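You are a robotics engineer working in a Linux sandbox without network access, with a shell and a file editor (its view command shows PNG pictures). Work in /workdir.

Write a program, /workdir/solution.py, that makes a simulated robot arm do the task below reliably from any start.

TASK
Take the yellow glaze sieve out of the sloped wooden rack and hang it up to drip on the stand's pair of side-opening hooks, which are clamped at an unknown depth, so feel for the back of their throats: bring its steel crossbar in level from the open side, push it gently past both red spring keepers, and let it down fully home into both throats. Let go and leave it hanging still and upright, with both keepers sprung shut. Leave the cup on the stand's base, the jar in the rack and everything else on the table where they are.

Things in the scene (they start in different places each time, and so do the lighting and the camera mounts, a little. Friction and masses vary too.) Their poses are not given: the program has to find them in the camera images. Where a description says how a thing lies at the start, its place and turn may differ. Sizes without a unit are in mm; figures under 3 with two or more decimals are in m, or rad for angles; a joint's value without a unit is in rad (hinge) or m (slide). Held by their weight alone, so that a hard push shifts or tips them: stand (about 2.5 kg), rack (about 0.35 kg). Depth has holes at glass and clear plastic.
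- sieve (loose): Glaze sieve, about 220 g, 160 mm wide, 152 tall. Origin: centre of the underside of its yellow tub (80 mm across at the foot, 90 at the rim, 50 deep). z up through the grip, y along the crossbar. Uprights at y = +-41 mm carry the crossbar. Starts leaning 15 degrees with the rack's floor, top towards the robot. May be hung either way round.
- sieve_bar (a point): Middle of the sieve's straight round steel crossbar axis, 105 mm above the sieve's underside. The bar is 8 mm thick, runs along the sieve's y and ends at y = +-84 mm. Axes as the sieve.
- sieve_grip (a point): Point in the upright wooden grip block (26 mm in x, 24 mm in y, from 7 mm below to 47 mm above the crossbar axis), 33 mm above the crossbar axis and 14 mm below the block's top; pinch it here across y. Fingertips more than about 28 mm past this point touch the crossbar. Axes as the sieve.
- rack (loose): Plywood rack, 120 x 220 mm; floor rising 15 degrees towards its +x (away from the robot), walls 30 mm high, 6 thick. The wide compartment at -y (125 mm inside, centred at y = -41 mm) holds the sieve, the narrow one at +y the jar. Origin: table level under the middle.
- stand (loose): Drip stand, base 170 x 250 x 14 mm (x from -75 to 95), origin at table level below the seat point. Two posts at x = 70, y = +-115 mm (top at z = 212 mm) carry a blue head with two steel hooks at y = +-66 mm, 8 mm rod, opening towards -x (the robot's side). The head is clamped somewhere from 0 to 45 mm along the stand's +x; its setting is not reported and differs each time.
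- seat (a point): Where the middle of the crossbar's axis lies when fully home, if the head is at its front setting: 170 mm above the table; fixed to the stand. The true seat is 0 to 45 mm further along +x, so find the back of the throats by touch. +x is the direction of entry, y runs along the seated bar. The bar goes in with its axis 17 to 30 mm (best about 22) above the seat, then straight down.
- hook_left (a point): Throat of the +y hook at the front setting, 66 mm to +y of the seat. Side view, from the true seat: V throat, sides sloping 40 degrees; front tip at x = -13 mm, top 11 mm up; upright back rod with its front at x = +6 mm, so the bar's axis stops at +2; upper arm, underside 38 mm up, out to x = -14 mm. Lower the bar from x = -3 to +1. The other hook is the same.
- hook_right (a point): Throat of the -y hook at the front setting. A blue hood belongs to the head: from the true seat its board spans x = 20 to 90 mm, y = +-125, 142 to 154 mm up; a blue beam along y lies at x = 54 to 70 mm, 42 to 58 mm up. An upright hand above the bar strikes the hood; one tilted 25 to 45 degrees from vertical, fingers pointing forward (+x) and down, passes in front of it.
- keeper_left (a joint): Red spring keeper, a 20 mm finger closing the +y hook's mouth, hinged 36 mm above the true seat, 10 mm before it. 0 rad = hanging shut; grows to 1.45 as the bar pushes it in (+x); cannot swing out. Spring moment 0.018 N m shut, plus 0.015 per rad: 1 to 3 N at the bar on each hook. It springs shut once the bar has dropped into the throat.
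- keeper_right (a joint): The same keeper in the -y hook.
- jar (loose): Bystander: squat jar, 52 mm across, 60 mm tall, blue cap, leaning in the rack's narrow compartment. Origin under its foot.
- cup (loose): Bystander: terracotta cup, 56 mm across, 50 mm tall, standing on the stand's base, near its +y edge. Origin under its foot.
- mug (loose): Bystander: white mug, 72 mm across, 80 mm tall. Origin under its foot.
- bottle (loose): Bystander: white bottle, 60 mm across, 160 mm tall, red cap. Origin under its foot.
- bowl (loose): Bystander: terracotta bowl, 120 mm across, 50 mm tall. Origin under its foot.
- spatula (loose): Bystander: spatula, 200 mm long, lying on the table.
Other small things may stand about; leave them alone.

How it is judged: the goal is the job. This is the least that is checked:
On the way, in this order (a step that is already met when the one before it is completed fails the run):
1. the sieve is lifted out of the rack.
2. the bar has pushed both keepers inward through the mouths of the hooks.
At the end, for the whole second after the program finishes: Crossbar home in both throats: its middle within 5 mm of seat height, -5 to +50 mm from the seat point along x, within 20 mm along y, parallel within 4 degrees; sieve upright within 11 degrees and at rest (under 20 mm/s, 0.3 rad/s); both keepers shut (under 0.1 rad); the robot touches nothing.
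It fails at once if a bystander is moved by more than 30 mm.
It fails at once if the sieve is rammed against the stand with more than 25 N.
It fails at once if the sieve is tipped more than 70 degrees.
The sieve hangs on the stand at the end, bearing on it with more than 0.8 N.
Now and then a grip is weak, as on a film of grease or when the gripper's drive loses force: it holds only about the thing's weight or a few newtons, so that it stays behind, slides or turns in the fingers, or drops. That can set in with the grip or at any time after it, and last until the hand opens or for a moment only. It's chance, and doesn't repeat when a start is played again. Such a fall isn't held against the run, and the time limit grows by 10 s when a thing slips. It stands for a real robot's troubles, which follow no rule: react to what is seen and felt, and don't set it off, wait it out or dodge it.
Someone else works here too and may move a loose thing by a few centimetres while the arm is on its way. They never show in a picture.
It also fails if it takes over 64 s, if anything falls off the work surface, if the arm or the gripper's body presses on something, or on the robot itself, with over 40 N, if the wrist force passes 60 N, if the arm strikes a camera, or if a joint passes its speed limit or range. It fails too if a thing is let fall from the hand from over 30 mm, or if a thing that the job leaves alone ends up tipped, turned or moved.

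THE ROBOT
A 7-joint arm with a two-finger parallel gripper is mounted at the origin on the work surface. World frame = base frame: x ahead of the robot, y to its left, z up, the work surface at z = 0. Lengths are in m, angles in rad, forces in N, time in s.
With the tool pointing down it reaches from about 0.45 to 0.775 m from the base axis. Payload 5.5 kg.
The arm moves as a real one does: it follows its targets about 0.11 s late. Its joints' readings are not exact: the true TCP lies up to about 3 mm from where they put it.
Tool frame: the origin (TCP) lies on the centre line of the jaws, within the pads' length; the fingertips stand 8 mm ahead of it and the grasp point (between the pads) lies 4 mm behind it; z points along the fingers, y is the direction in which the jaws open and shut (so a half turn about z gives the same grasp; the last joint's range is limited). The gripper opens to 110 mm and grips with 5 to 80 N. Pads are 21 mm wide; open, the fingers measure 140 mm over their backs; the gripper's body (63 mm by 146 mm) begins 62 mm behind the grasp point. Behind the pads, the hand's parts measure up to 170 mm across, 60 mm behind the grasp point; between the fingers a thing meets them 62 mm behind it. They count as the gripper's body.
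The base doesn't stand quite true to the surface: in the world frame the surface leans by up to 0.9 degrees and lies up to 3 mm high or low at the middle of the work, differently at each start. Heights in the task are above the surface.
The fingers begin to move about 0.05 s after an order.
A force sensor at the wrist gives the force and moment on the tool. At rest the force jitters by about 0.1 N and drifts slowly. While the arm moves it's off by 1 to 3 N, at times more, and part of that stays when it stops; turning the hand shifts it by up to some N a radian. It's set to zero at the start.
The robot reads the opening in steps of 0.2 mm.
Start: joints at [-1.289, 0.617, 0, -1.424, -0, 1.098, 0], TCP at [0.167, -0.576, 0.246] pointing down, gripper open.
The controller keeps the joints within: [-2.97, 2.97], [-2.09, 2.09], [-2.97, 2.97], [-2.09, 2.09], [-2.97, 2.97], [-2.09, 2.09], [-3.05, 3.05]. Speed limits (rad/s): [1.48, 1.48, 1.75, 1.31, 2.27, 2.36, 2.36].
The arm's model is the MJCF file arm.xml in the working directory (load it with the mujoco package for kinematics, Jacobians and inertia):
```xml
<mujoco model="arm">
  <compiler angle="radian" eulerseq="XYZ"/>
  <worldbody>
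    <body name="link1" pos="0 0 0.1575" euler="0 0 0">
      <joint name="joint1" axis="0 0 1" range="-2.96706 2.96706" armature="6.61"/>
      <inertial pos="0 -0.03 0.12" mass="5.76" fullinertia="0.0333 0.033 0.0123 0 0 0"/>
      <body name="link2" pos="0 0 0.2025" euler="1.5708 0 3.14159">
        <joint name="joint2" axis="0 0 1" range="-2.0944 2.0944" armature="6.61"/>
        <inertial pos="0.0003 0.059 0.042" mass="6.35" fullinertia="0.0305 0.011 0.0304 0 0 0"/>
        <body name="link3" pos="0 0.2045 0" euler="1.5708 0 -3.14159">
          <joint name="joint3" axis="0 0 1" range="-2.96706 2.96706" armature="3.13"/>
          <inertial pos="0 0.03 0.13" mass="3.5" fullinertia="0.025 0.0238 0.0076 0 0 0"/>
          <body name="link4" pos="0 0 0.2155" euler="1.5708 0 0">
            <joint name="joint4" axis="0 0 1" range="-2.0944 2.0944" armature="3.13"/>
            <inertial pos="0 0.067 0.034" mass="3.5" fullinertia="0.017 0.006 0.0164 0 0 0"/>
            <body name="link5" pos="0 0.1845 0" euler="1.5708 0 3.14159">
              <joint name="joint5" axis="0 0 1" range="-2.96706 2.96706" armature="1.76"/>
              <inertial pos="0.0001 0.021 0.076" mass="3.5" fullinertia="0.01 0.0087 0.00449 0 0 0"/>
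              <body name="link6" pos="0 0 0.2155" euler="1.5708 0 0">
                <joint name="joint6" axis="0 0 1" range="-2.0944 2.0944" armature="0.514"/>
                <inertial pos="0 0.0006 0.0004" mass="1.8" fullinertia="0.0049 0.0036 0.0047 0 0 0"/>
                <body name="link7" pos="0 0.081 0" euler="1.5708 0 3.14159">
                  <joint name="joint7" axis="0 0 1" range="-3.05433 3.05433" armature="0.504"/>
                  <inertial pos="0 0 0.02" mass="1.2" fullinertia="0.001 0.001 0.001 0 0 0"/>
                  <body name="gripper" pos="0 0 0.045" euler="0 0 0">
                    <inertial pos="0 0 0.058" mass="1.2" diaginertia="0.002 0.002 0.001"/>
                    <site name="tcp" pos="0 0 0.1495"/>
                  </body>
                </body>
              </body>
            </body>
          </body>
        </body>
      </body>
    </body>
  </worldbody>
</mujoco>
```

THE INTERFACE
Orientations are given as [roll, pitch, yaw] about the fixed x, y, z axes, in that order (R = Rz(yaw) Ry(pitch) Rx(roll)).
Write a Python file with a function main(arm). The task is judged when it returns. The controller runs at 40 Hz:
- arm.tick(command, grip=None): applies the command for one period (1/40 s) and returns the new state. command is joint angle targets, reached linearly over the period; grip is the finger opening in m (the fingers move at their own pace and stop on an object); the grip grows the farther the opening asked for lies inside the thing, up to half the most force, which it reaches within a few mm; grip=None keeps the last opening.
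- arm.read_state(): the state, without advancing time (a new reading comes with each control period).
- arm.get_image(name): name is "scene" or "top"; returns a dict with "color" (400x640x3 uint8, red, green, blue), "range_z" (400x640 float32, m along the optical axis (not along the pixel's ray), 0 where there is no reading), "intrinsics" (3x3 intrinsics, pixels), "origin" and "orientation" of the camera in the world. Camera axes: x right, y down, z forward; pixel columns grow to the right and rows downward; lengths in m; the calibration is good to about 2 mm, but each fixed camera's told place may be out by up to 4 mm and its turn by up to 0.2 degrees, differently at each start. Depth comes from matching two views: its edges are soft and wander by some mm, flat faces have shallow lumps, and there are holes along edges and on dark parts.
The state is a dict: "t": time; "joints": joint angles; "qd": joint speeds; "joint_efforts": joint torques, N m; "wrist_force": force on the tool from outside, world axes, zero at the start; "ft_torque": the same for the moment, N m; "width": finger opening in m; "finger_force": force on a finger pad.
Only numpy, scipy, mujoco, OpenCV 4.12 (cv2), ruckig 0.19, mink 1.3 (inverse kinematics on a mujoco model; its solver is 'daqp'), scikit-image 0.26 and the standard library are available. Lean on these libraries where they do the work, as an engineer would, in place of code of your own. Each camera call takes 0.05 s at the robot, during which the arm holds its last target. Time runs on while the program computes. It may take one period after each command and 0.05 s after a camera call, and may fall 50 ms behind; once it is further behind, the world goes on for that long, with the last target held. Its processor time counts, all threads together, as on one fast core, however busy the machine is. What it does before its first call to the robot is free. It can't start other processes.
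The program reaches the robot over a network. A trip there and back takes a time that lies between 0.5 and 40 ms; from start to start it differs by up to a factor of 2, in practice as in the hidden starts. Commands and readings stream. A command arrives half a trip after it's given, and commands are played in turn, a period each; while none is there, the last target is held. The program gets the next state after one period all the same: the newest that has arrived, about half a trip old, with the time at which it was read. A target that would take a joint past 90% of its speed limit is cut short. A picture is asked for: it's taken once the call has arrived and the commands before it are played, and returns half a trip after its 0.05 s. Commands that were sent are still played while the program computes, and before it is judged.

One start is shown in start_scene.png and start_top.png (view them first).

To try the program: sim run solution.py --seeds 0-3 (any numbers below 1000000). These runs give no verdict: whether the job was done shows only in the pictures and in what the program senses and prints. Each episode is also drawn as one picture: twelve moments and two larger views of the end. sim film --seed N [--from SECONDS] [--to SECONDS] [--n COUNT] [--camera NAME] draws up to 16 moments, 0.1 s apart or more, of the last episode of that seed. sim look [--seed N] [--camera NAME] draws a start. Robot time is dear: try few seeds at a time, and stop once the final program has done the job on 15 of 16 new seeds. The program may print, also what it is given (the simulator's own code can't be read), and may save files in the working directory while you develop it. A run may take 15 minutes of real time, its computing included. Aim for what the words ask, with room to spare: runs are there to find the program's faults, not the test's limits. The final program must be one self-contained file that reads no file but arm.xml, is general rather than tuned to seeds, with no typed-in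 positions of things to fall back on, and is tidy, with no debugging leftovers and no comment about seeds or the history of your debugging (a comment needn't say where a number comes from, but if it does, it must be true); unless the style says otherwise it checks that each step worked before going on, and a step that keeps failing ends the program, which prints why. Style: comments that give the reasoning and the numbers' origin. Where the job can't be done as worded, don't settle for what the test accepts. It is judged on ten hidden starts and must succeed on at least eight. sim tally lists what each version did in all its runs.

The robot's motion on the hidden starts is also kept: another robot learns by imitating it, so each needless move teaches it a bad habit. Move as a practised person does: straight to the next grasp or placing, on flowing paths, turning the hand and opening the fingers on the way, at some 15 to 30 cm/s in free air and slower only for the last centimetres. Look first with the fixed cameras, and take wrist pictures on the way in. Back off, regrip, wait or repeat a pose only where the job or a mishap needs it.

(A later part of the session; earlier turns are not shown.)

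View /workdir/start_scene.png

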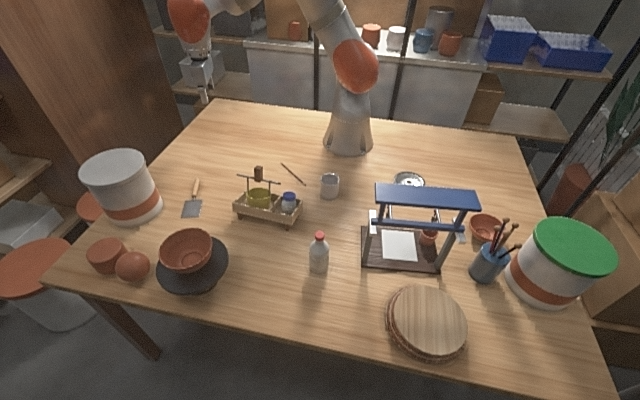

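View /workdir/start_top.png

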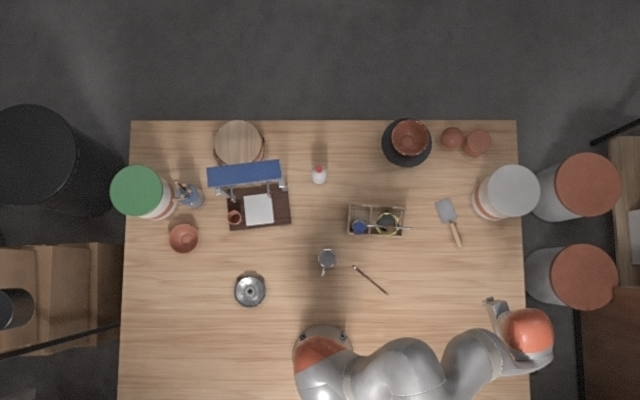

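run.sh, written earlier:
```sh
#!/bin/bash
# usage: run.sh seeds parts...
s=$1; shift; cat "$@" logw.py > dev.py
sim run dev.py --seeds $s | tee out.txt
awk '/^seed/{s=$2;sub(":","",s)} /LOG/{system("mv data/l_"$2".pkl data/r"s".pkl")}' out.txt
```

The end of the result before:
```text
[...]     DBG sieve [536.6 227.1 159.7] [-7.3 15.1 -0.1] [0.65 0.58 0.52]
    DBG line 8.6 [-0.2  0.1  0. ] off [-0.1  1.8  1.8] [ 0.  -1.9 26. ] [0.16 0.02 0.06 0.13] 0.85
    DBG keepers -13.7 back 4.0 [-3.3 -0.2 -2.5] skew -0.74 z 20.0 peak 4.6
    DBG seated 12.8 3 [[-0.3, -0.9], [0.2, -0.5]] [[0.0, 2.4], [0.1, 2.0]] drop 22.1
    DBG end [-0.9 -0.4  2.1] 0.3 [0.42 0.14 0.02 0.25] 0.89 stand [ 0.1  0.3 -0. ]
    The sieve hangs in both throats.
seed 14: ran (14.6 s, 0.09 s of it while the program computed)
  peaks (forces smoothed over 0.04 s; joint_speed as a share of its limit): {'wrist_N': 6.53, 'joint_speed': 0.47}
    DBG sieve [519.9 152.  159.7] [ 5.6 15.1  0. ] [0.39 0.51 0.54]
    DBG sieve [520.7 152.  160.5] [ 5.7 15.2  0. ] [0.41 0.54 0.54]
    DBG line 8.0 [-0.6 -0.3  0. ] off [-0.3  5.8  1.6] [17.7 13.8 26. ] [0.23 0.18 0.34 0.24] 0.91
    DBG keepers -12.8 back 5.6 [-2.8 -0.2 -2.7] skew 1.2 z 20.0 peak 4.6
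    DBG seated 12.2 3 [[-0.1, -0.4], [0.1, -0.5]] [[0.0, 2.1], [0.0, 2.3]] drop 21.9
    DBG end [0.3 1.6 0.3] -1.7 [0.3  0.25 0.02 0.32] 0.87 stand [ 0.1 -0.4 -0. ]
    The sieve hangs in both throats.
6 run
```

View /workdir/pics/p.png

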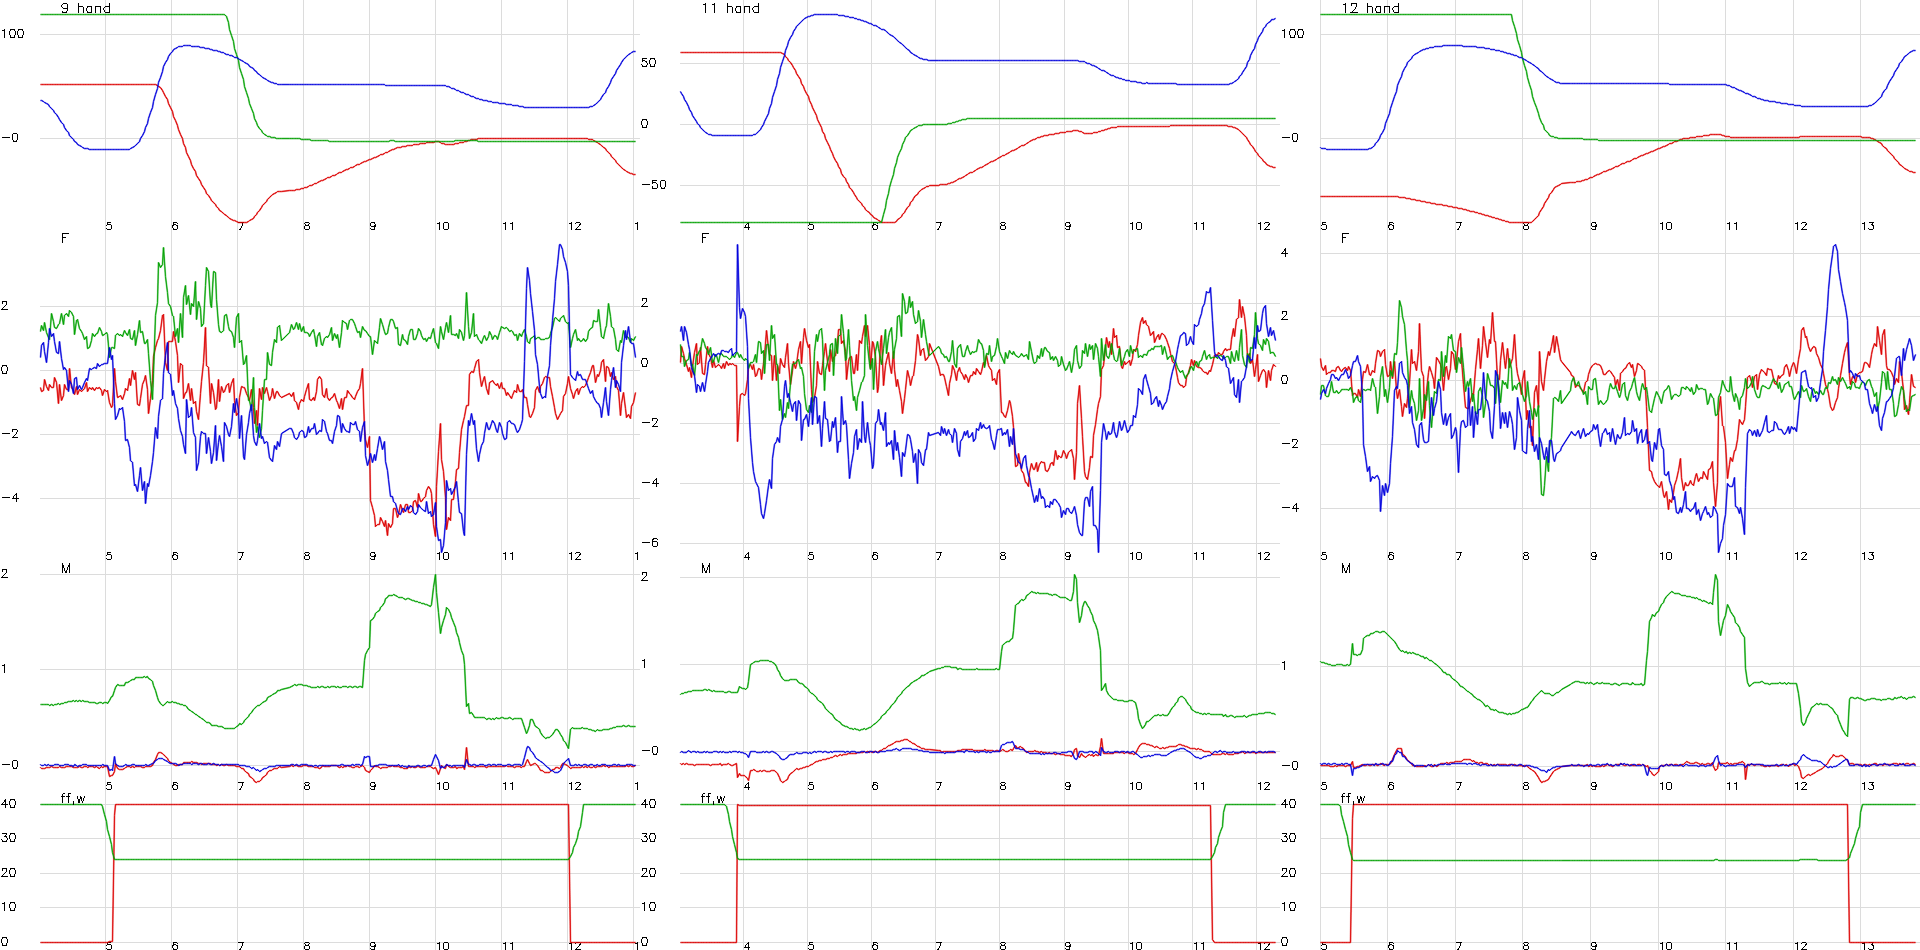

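```bash
cd /workdir; cat > inj.py <<'E'

import hashlib as _h
_init=Job.__init__
def _i(self,arm):
    _init(self,arm)
    h=_h.md5(np.asarray(arm.I[0][2]['origin']).tobytes()).hexdigest()[:6]
    step,delay,n,dw=FAULTS[h]; print('FAULT',FAULTS[h])
    if step=='height': self.entry_height+=dw; return
    st={'k':None,'g':None}; r=self.robot; tick=r.tick; orig=getattr(self,step)
    def wrapped(*a):
        if st['k'] is None: st['k']=0; st['w']=r.state['width']
        return orig(*a)
    setattr(self,step,wrapped)
    def t(q=None,grip=None):
        if st['k'] is not None:
            st['k']+=1
            if grip is not None and st['k']>delay: st['k']=10**6
            if delay<=st['k']<delay+n: grip=st['w']+dw
            elif st['k']==delay+n: grip=JAWS_SHUT
        tick(q,grip)
    r.tick=t
Job.__init__=_i
E
cat > mk.py <<'E'
import sys,pickle,hashlib,numpy as np
d=eval(sys.argv[1]);o={}
for s,v in d.items():
    L,I=pickle.load(open(f'data/r{s}.pkl','rb'));o[hashlib.md5(np.asarray(I[0][2]['origin']).tobytes()).hexdigest()[:6]]=v
open('faults.py','w').write(f'\nFAULTS={o}\n')
E
python mk.py "{0:('carry',60,2,.001),1:('carry',70,12,.003),2:('carry',80,9999,-.0012),4:('push_in',52,12,.003),5:('height',0,0,-.009),8:('carry',35,12,.003)}"; bash run.sh 0,1,2,4,5,8 p1.py p2.py p3.py faults.py inj.py | grep -v -E "LOG|printed|DBG seat |landed"
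```

```text
seed 0: ran (17.12 s, 0.1 s of it while the program computed)
  peaks (forces smoothed over 0.04 s; joint_speed as a share of its limit): {'wrist_N': 6.49, 'joint_speed': 0.62}
    FAULT ('carry', 60, 2, 0.001)
    DBG sieve [ 530.7 -236.5  160.3] [ 3.8 15.1 -0. ] [0.57 0.48 0.52]
    DBG sieve [ 531.3 -235.9  161. ] [ 4.1 15.1  0. ] [0.56 0.54 0.52]
    DBG grip 4.2 23.8 39.8
    DBG line 7.8 [ 0.6 -0.1  0. ] off [-0.4 -1.  -1.8] [-0.  -0.1 26. ] [0.31 0.07 0.08 0.26] 0.97
    9.5 s: the bar missed the mouths of the hooks
    DBG line 10.7 [ 0.1 -0.9  0. ] off [-0.2 -1.2 -7.5] [ 0. -4. 26.] [0.3  0.08 0.12 0.28] 0.97
    DBG keepers -9.7 back 12.4 [-2.8  0.4 -2.5] skew 0.43 z 26.0 peak 4.0
    DBG seated 14.7 3 [[-0.2, -0.3], [0.5, 0.0]] [[0.2, 1.7], [-0.1, 1.5]] drop 17.8
    DBG end [-0.6  0.2  2.7] -0.1 [0.48 0.29 0.   0.26] 0.98 stand [ 0.4 -0.  -0. ]
    The sieve hangs in both throats.
seed 1: ran (40.55 s, 2.4 s of it while the program computed)
  peaks (forces smoothed over 0.04 s; joint_speed as a share of its limit): {'wrist_N': 5.78, 'joint_speed': 0.63}
    FAULT ('carry', 70, 12, 0.003)
    DBG sieve [549.6 270.1 160.6] [-4.9 15.1 -0. ] [0.48 0.58 0.68]
    DBG sieve [549.5 270.3 160.4] [-5.1 15.1  0. ] [0.48 0.62 0.68]
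    DBG grip 5.7 24.0 39.7
    8.0 s: the grip gave way
    DBG end [ 0.5 -0.7 -2.7] 0.3 [0.   0.05 0.   0.08] 0.0 stand [ 0.1 -0.   0. ]
    DBG sieve [611.8 -56.6 153.5] [88.7 18.1  0.8] [0.51 0.11 0.06]
    DBG sieve [597.8 -37.  151. ] [38.8 15.  -0. ] [0.41 0.11 0.08]
    DBG sieve [600.  -56.2 149.1] [60.1 21.3  3.8] [0.5  0.11 0.08]
    DBG sieve [594.8 -35.8 150.4] [37.1 15.  -0. ] [0.42 0.1  0.08]
    DBG sieve [595.7 -35.8 154.4] [40.9 15.  -0. ] [0.43 0.1  0.08]
    DBG grip 16.6 17.9 0.0
    16.6 s: the jaws did not close squarely on the grip block
    DBG end [ 0.  -3.8  2.7] -0.0 [0.   0.03 0.04 0.08] 0.0 stand [20.6  4.7  0. ]
    DBG sieve [603.1 -54.2 155.5] [63.2 21.1  1.7] [0.49 0.11 0.07]
    DBG sieve [619.3 -55.4 153. ] [90.9 20.1  0.9] [0.48 0.16 0.06]
    DBG sieve [621.  -57.2 142.8] [84.9 20.   7.8] [0.48 0.14 0.1 ]
    27.6 s: the fingers met something above the grip
    DBG end [-1.2 -2.1  8. ] -0.2 [0.   0.04 0.07 0.07] 0.0 stand [24.5  5.7  0. ]
    DBG sieve [619.8 -57.7 139. ] [84.7 19.8  7.1] [0.47 0.13 0.08]
    DBG sieve [595.1 -34.  159.4] [37.3 15.1 -0. ] [0.36 0.15 0.05]
    DBG sieve [595.  -35.1 155.3] [39.9 15.  -0. ] [0.41 0.09 0.06]
    DBG grip 32.6 17.9 0.0
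    32.6 s: the jaws did not close squarely on the grip block
    DBG end [-1.2 -2.1  8. ] -0.1 [0.   0.03 0.07 0.08] 0.0 stand [24.1  5.6  0. ]
    DBG sieve [600.  -55.2 152.6] [63.1 21.1  1.8] [0.5  0.12 0.07]
    DBG sieve [616.9 -56.1 152.1] [89.9 20.1  0.9] [0.47 0.14 0.07]
    DBG sieve [609.4 -52.5 151.7] [65.4 18.2  3.8] [0.48 0.17 0.05]
    DBG grip 38.0 17.9 0.0
    38.0 s: the jaws did not close squarely on the grip block
    DBG end [-1.2 -1.9  7.7] -0.2 [0.   0.04 0.08 0.08] 0.0 stand [24.3  6.3  0. ]
    Stopped: the sieve is not hung after 5 tries.
seed 2: ran (14.59 s, 0.08 s of it while the program computed)
  peaks (forces smoothed over 0.04 s; joint_speed as a share of its limit): {'wrist_N': 6.61, 'joint_speed': 0.61}
    FAULT ('carry', 80, 9999, -0.0012)
    DBG sieve [ 559.6 -259.3  160.3] [-5.8 15.1  0. ] [0.66 0.63 0.58]
    DBG sieve [ 559.8 -259.1  160.2] [-5.8 15.1 -0. ] [0.67 0.63 0.55]
    DBG grip 4.4 24.0 39.5
    DBG line 7.8 [1.9 0.1 0. ] off [ 0.2 -0.8 -3.4] [ 0.  -2.6 26. ] [0.34 0.18 0.23 0.39] 1.0
    DBG keepers -17.6 back 1.0 [-3.2 -0.1 -2.9] skew 1.63 z 19.1 peak 5.2
    DBG seated 12.2 3 [[-0.3, -0.1], [0.0, -1.6]] [[0.1, 1.9], [0.1, 1.7]] drop 22.5
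    DBG end [0.2 1.7 1.3] -1.5 [0.61 0.39 0.   0.43] 1.0 stand [ 0.8 -0.  -0. ]
    The sieve hangs in both throats.
seed 4: ran (15.27 s, 0.16 s of it while the program computed)
  peaks (forces smoothed over 0.04 s; joint_speed as a share of its limit): {'wrist_N': 13.64, 'joint_speed': 0.6}
    FAULT ('push_in', 52, 12, 0.003)
    DBG sieve [ 530.7 -290.2  160.9] [11.1 15.2 -0.1] [0.58 0.52 0.6 ]
    DBG sieve [ 531.4 -289.7  161.3] [10.7 15.2 -0.1] [0.61 0.44 0.58]
    DBG grip 4.0 23.8 39.9
    DBG line 7.2 [ 0.7 -0.2  0. ] off [ 0.1 -1.2 -4.1] [ 0.  -3.3 26. ] [0.12 0.06 0.07 0.26] 0.92
    8.6 s: the grip gave way
    DBG end [  1.6  -0.8 -10.1] 0.5 [0.   0.04 0.   0.11] 0.0 stand [ 0.8 -0.3 -0. ]
    DBG sieve [634.3 260.4 152.2] [-37.7   0.1  -0.1] [0.46 0.14 0.04 0.27]
    DBG sieve [639.3 255.4 152.8] [-3.7 -0.   0.1] [0.46 0.04 0.02 0.33]
    13.0 s: the fingers met something above the grip
    Stopped: the stand's hood is not to be seen.
seed 5: ran (19.32 s, 0.17 s of it while the program computed)
  peaks (forces smoothed over 0.04 s; joint_speed as a share of its limit): {'wrist_N': 6.95, 'joint_speed': 0.6}
    FAULT ('height', 0, 0, -0.009)
    DBG sieve [539.1 261.6 159.1] [-10.9  15.2   0.1] [0.45 0.53 0.57]
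    DBG sieve [538.5 261.6 158.5] [-10.8  15.2   0.1] [0.45 0.57 0.58]
    DBG grip 5.4 23.8 40.0
    7.3 s: the grip gave way
    DBG end [ 0.6  0.  -4.5] 0.2 [0.   0.06 0.   0.06] 0.0 stand [ 1.4 -0.2 -0. ]
    DBG sieve [538.1 261.8 159.2] [-11.7  15.2   0.1] [0.48 0.58 0.61]
    DBG grip 9.9 23.8 39.9
    DBG line 12.9 [-0.1  0.4  0. ] off [ 0.  -0.2 -7.9] [ 0.  -1.9 26. ] [0.17 0.12 0.13 0.29] 0.69
    DBG keepers -13.3 back 5.0 [-3.6  0.  -2.6] skew -0.64 z 20.0 peak 5.4
    DBG seated 16.9 3 [[-0.2, -0.8], [0.1, 0.1]] [[-0.4, 2.6], [-0.0, 1.4]] drop 21.8
    DBG end [-0.   1.3  0.5] -0.3 [0.38 0.13 0.01 0.31] 0.91 stand [ 0.1 -0.  -0. ]
    The sieve hangs in both throats.
seed 8: ran (23.52 s, 1.56 s of it while the program computed)
  peaks (forces smoothed over 0.04 s; joint_speed as a share of its limit): {'wrist_N': 3.76, 'joint_speed': 0.6}
    FAULT ('carry', 35, 12, 0.003)
    DBG sieve [ 586.6 -229.8  161.4] [-0.9 15.1 -0.1] [0.57 0.52 0.51]
    DBG sieve [ 586.1 -229.9  161.2] [-0.9 15.1 -0. ] [0.61 0.57 0.52]
    DBG grip 4.4 23.8 39.8
    5.7 s: the grip gave way
    DBG end [ 0.4 -3.1 -4.1] 0.3 [0.   0.06 0.01 0.1 ] 0.0 stand [ 0.4 -0.   0. ]
    DBG sieve [ 587.8 -296.9  176.8] [57.2 14.9 -0.1] [0.63 0.07 0.03]
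    DBG sieve [ 593.9 -299.   177.2] [70.  14.9 -0.1] [0.64 0.07 0.03]
    DBG grip 10.3 17.9 0.0
    10.3 s: the jaws did not close squarely on the grip block
    DBG end [ 0.1  0.5 -0.5] 0.2 [0.   0.03 0.   0.1 ] 0.0 stand [-0.1  0.1 -0. ]
    DBG sieve [ 584.3 -292.1  179. ] [45.4 14.9 -0.1] [0.6  0.07 0.03]
    DBG sieve [ 588.4 -296.9  176.8] [58.5 14.9 -0.1] [0.63 0.07 0.03]
    DBG grip 14.3 17.9 0.0
    14.3 s: the jaws did not close squarely on the grip block
    DBG end [ 0.5  0.4 -2.9] 0.4 [0.   0.04 0.   0.1 ] 0.0 stand [ 0.1 -0.   0. ]
    DBG sieve [ 591.5 -295.4  180.4] [61.2 14.9 -0.1] [0.61 0.09 0.03]
    DBG sieve [ 592.4 -298.2  177.3] [66.2 14.9 -0.1] [0.62 0.07 0.02]
    DBG grip 17.7 17.9 0.0
    17.7 s: the jaws did not close squarely on the grip block
    DBG end [ 0.2  0.6 -0.8] 0.2 [0.   0.03 0.   0.11] 0.0 stand [0.  0.1 0. ]
    DBG sieve [ 593.2 -297.4  179. ] [68.4 14.9 -0.2] [0.64 0.1  0.02]
    DBG sieve [ 591.2 -297.8  177.3] [63.7 14.9 -0.1] [0.63 0.08 0.02]
    DBG grip 21.1 17.9 0.0
    21.1 s: the jaws did not close squarely on the grip block
    DBG end [-0.   0.4  0.4] 0.2 [0.   0.03 0.   0.1 ] 0.0 stand [ 0.   0.1 -0. ]
    Stopped: the sieve is not hung after 5 tries.
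seed 0 drawn, picture: /workdir/pics/film_45_0.png
seed 1 drawn, picture: /workdir/pics/film_45_1.png
seed 2 drawn, picture: /workdir/pics/film_45_2.png
seed 4 drawn, picture: /workdir/pics/film_45_4.png
seed 5 drawn, picture: /workdir/pics/film_45_5.png
seed 8 drawn, picture: /workdir/pics/film_45_8.png
6 run
```

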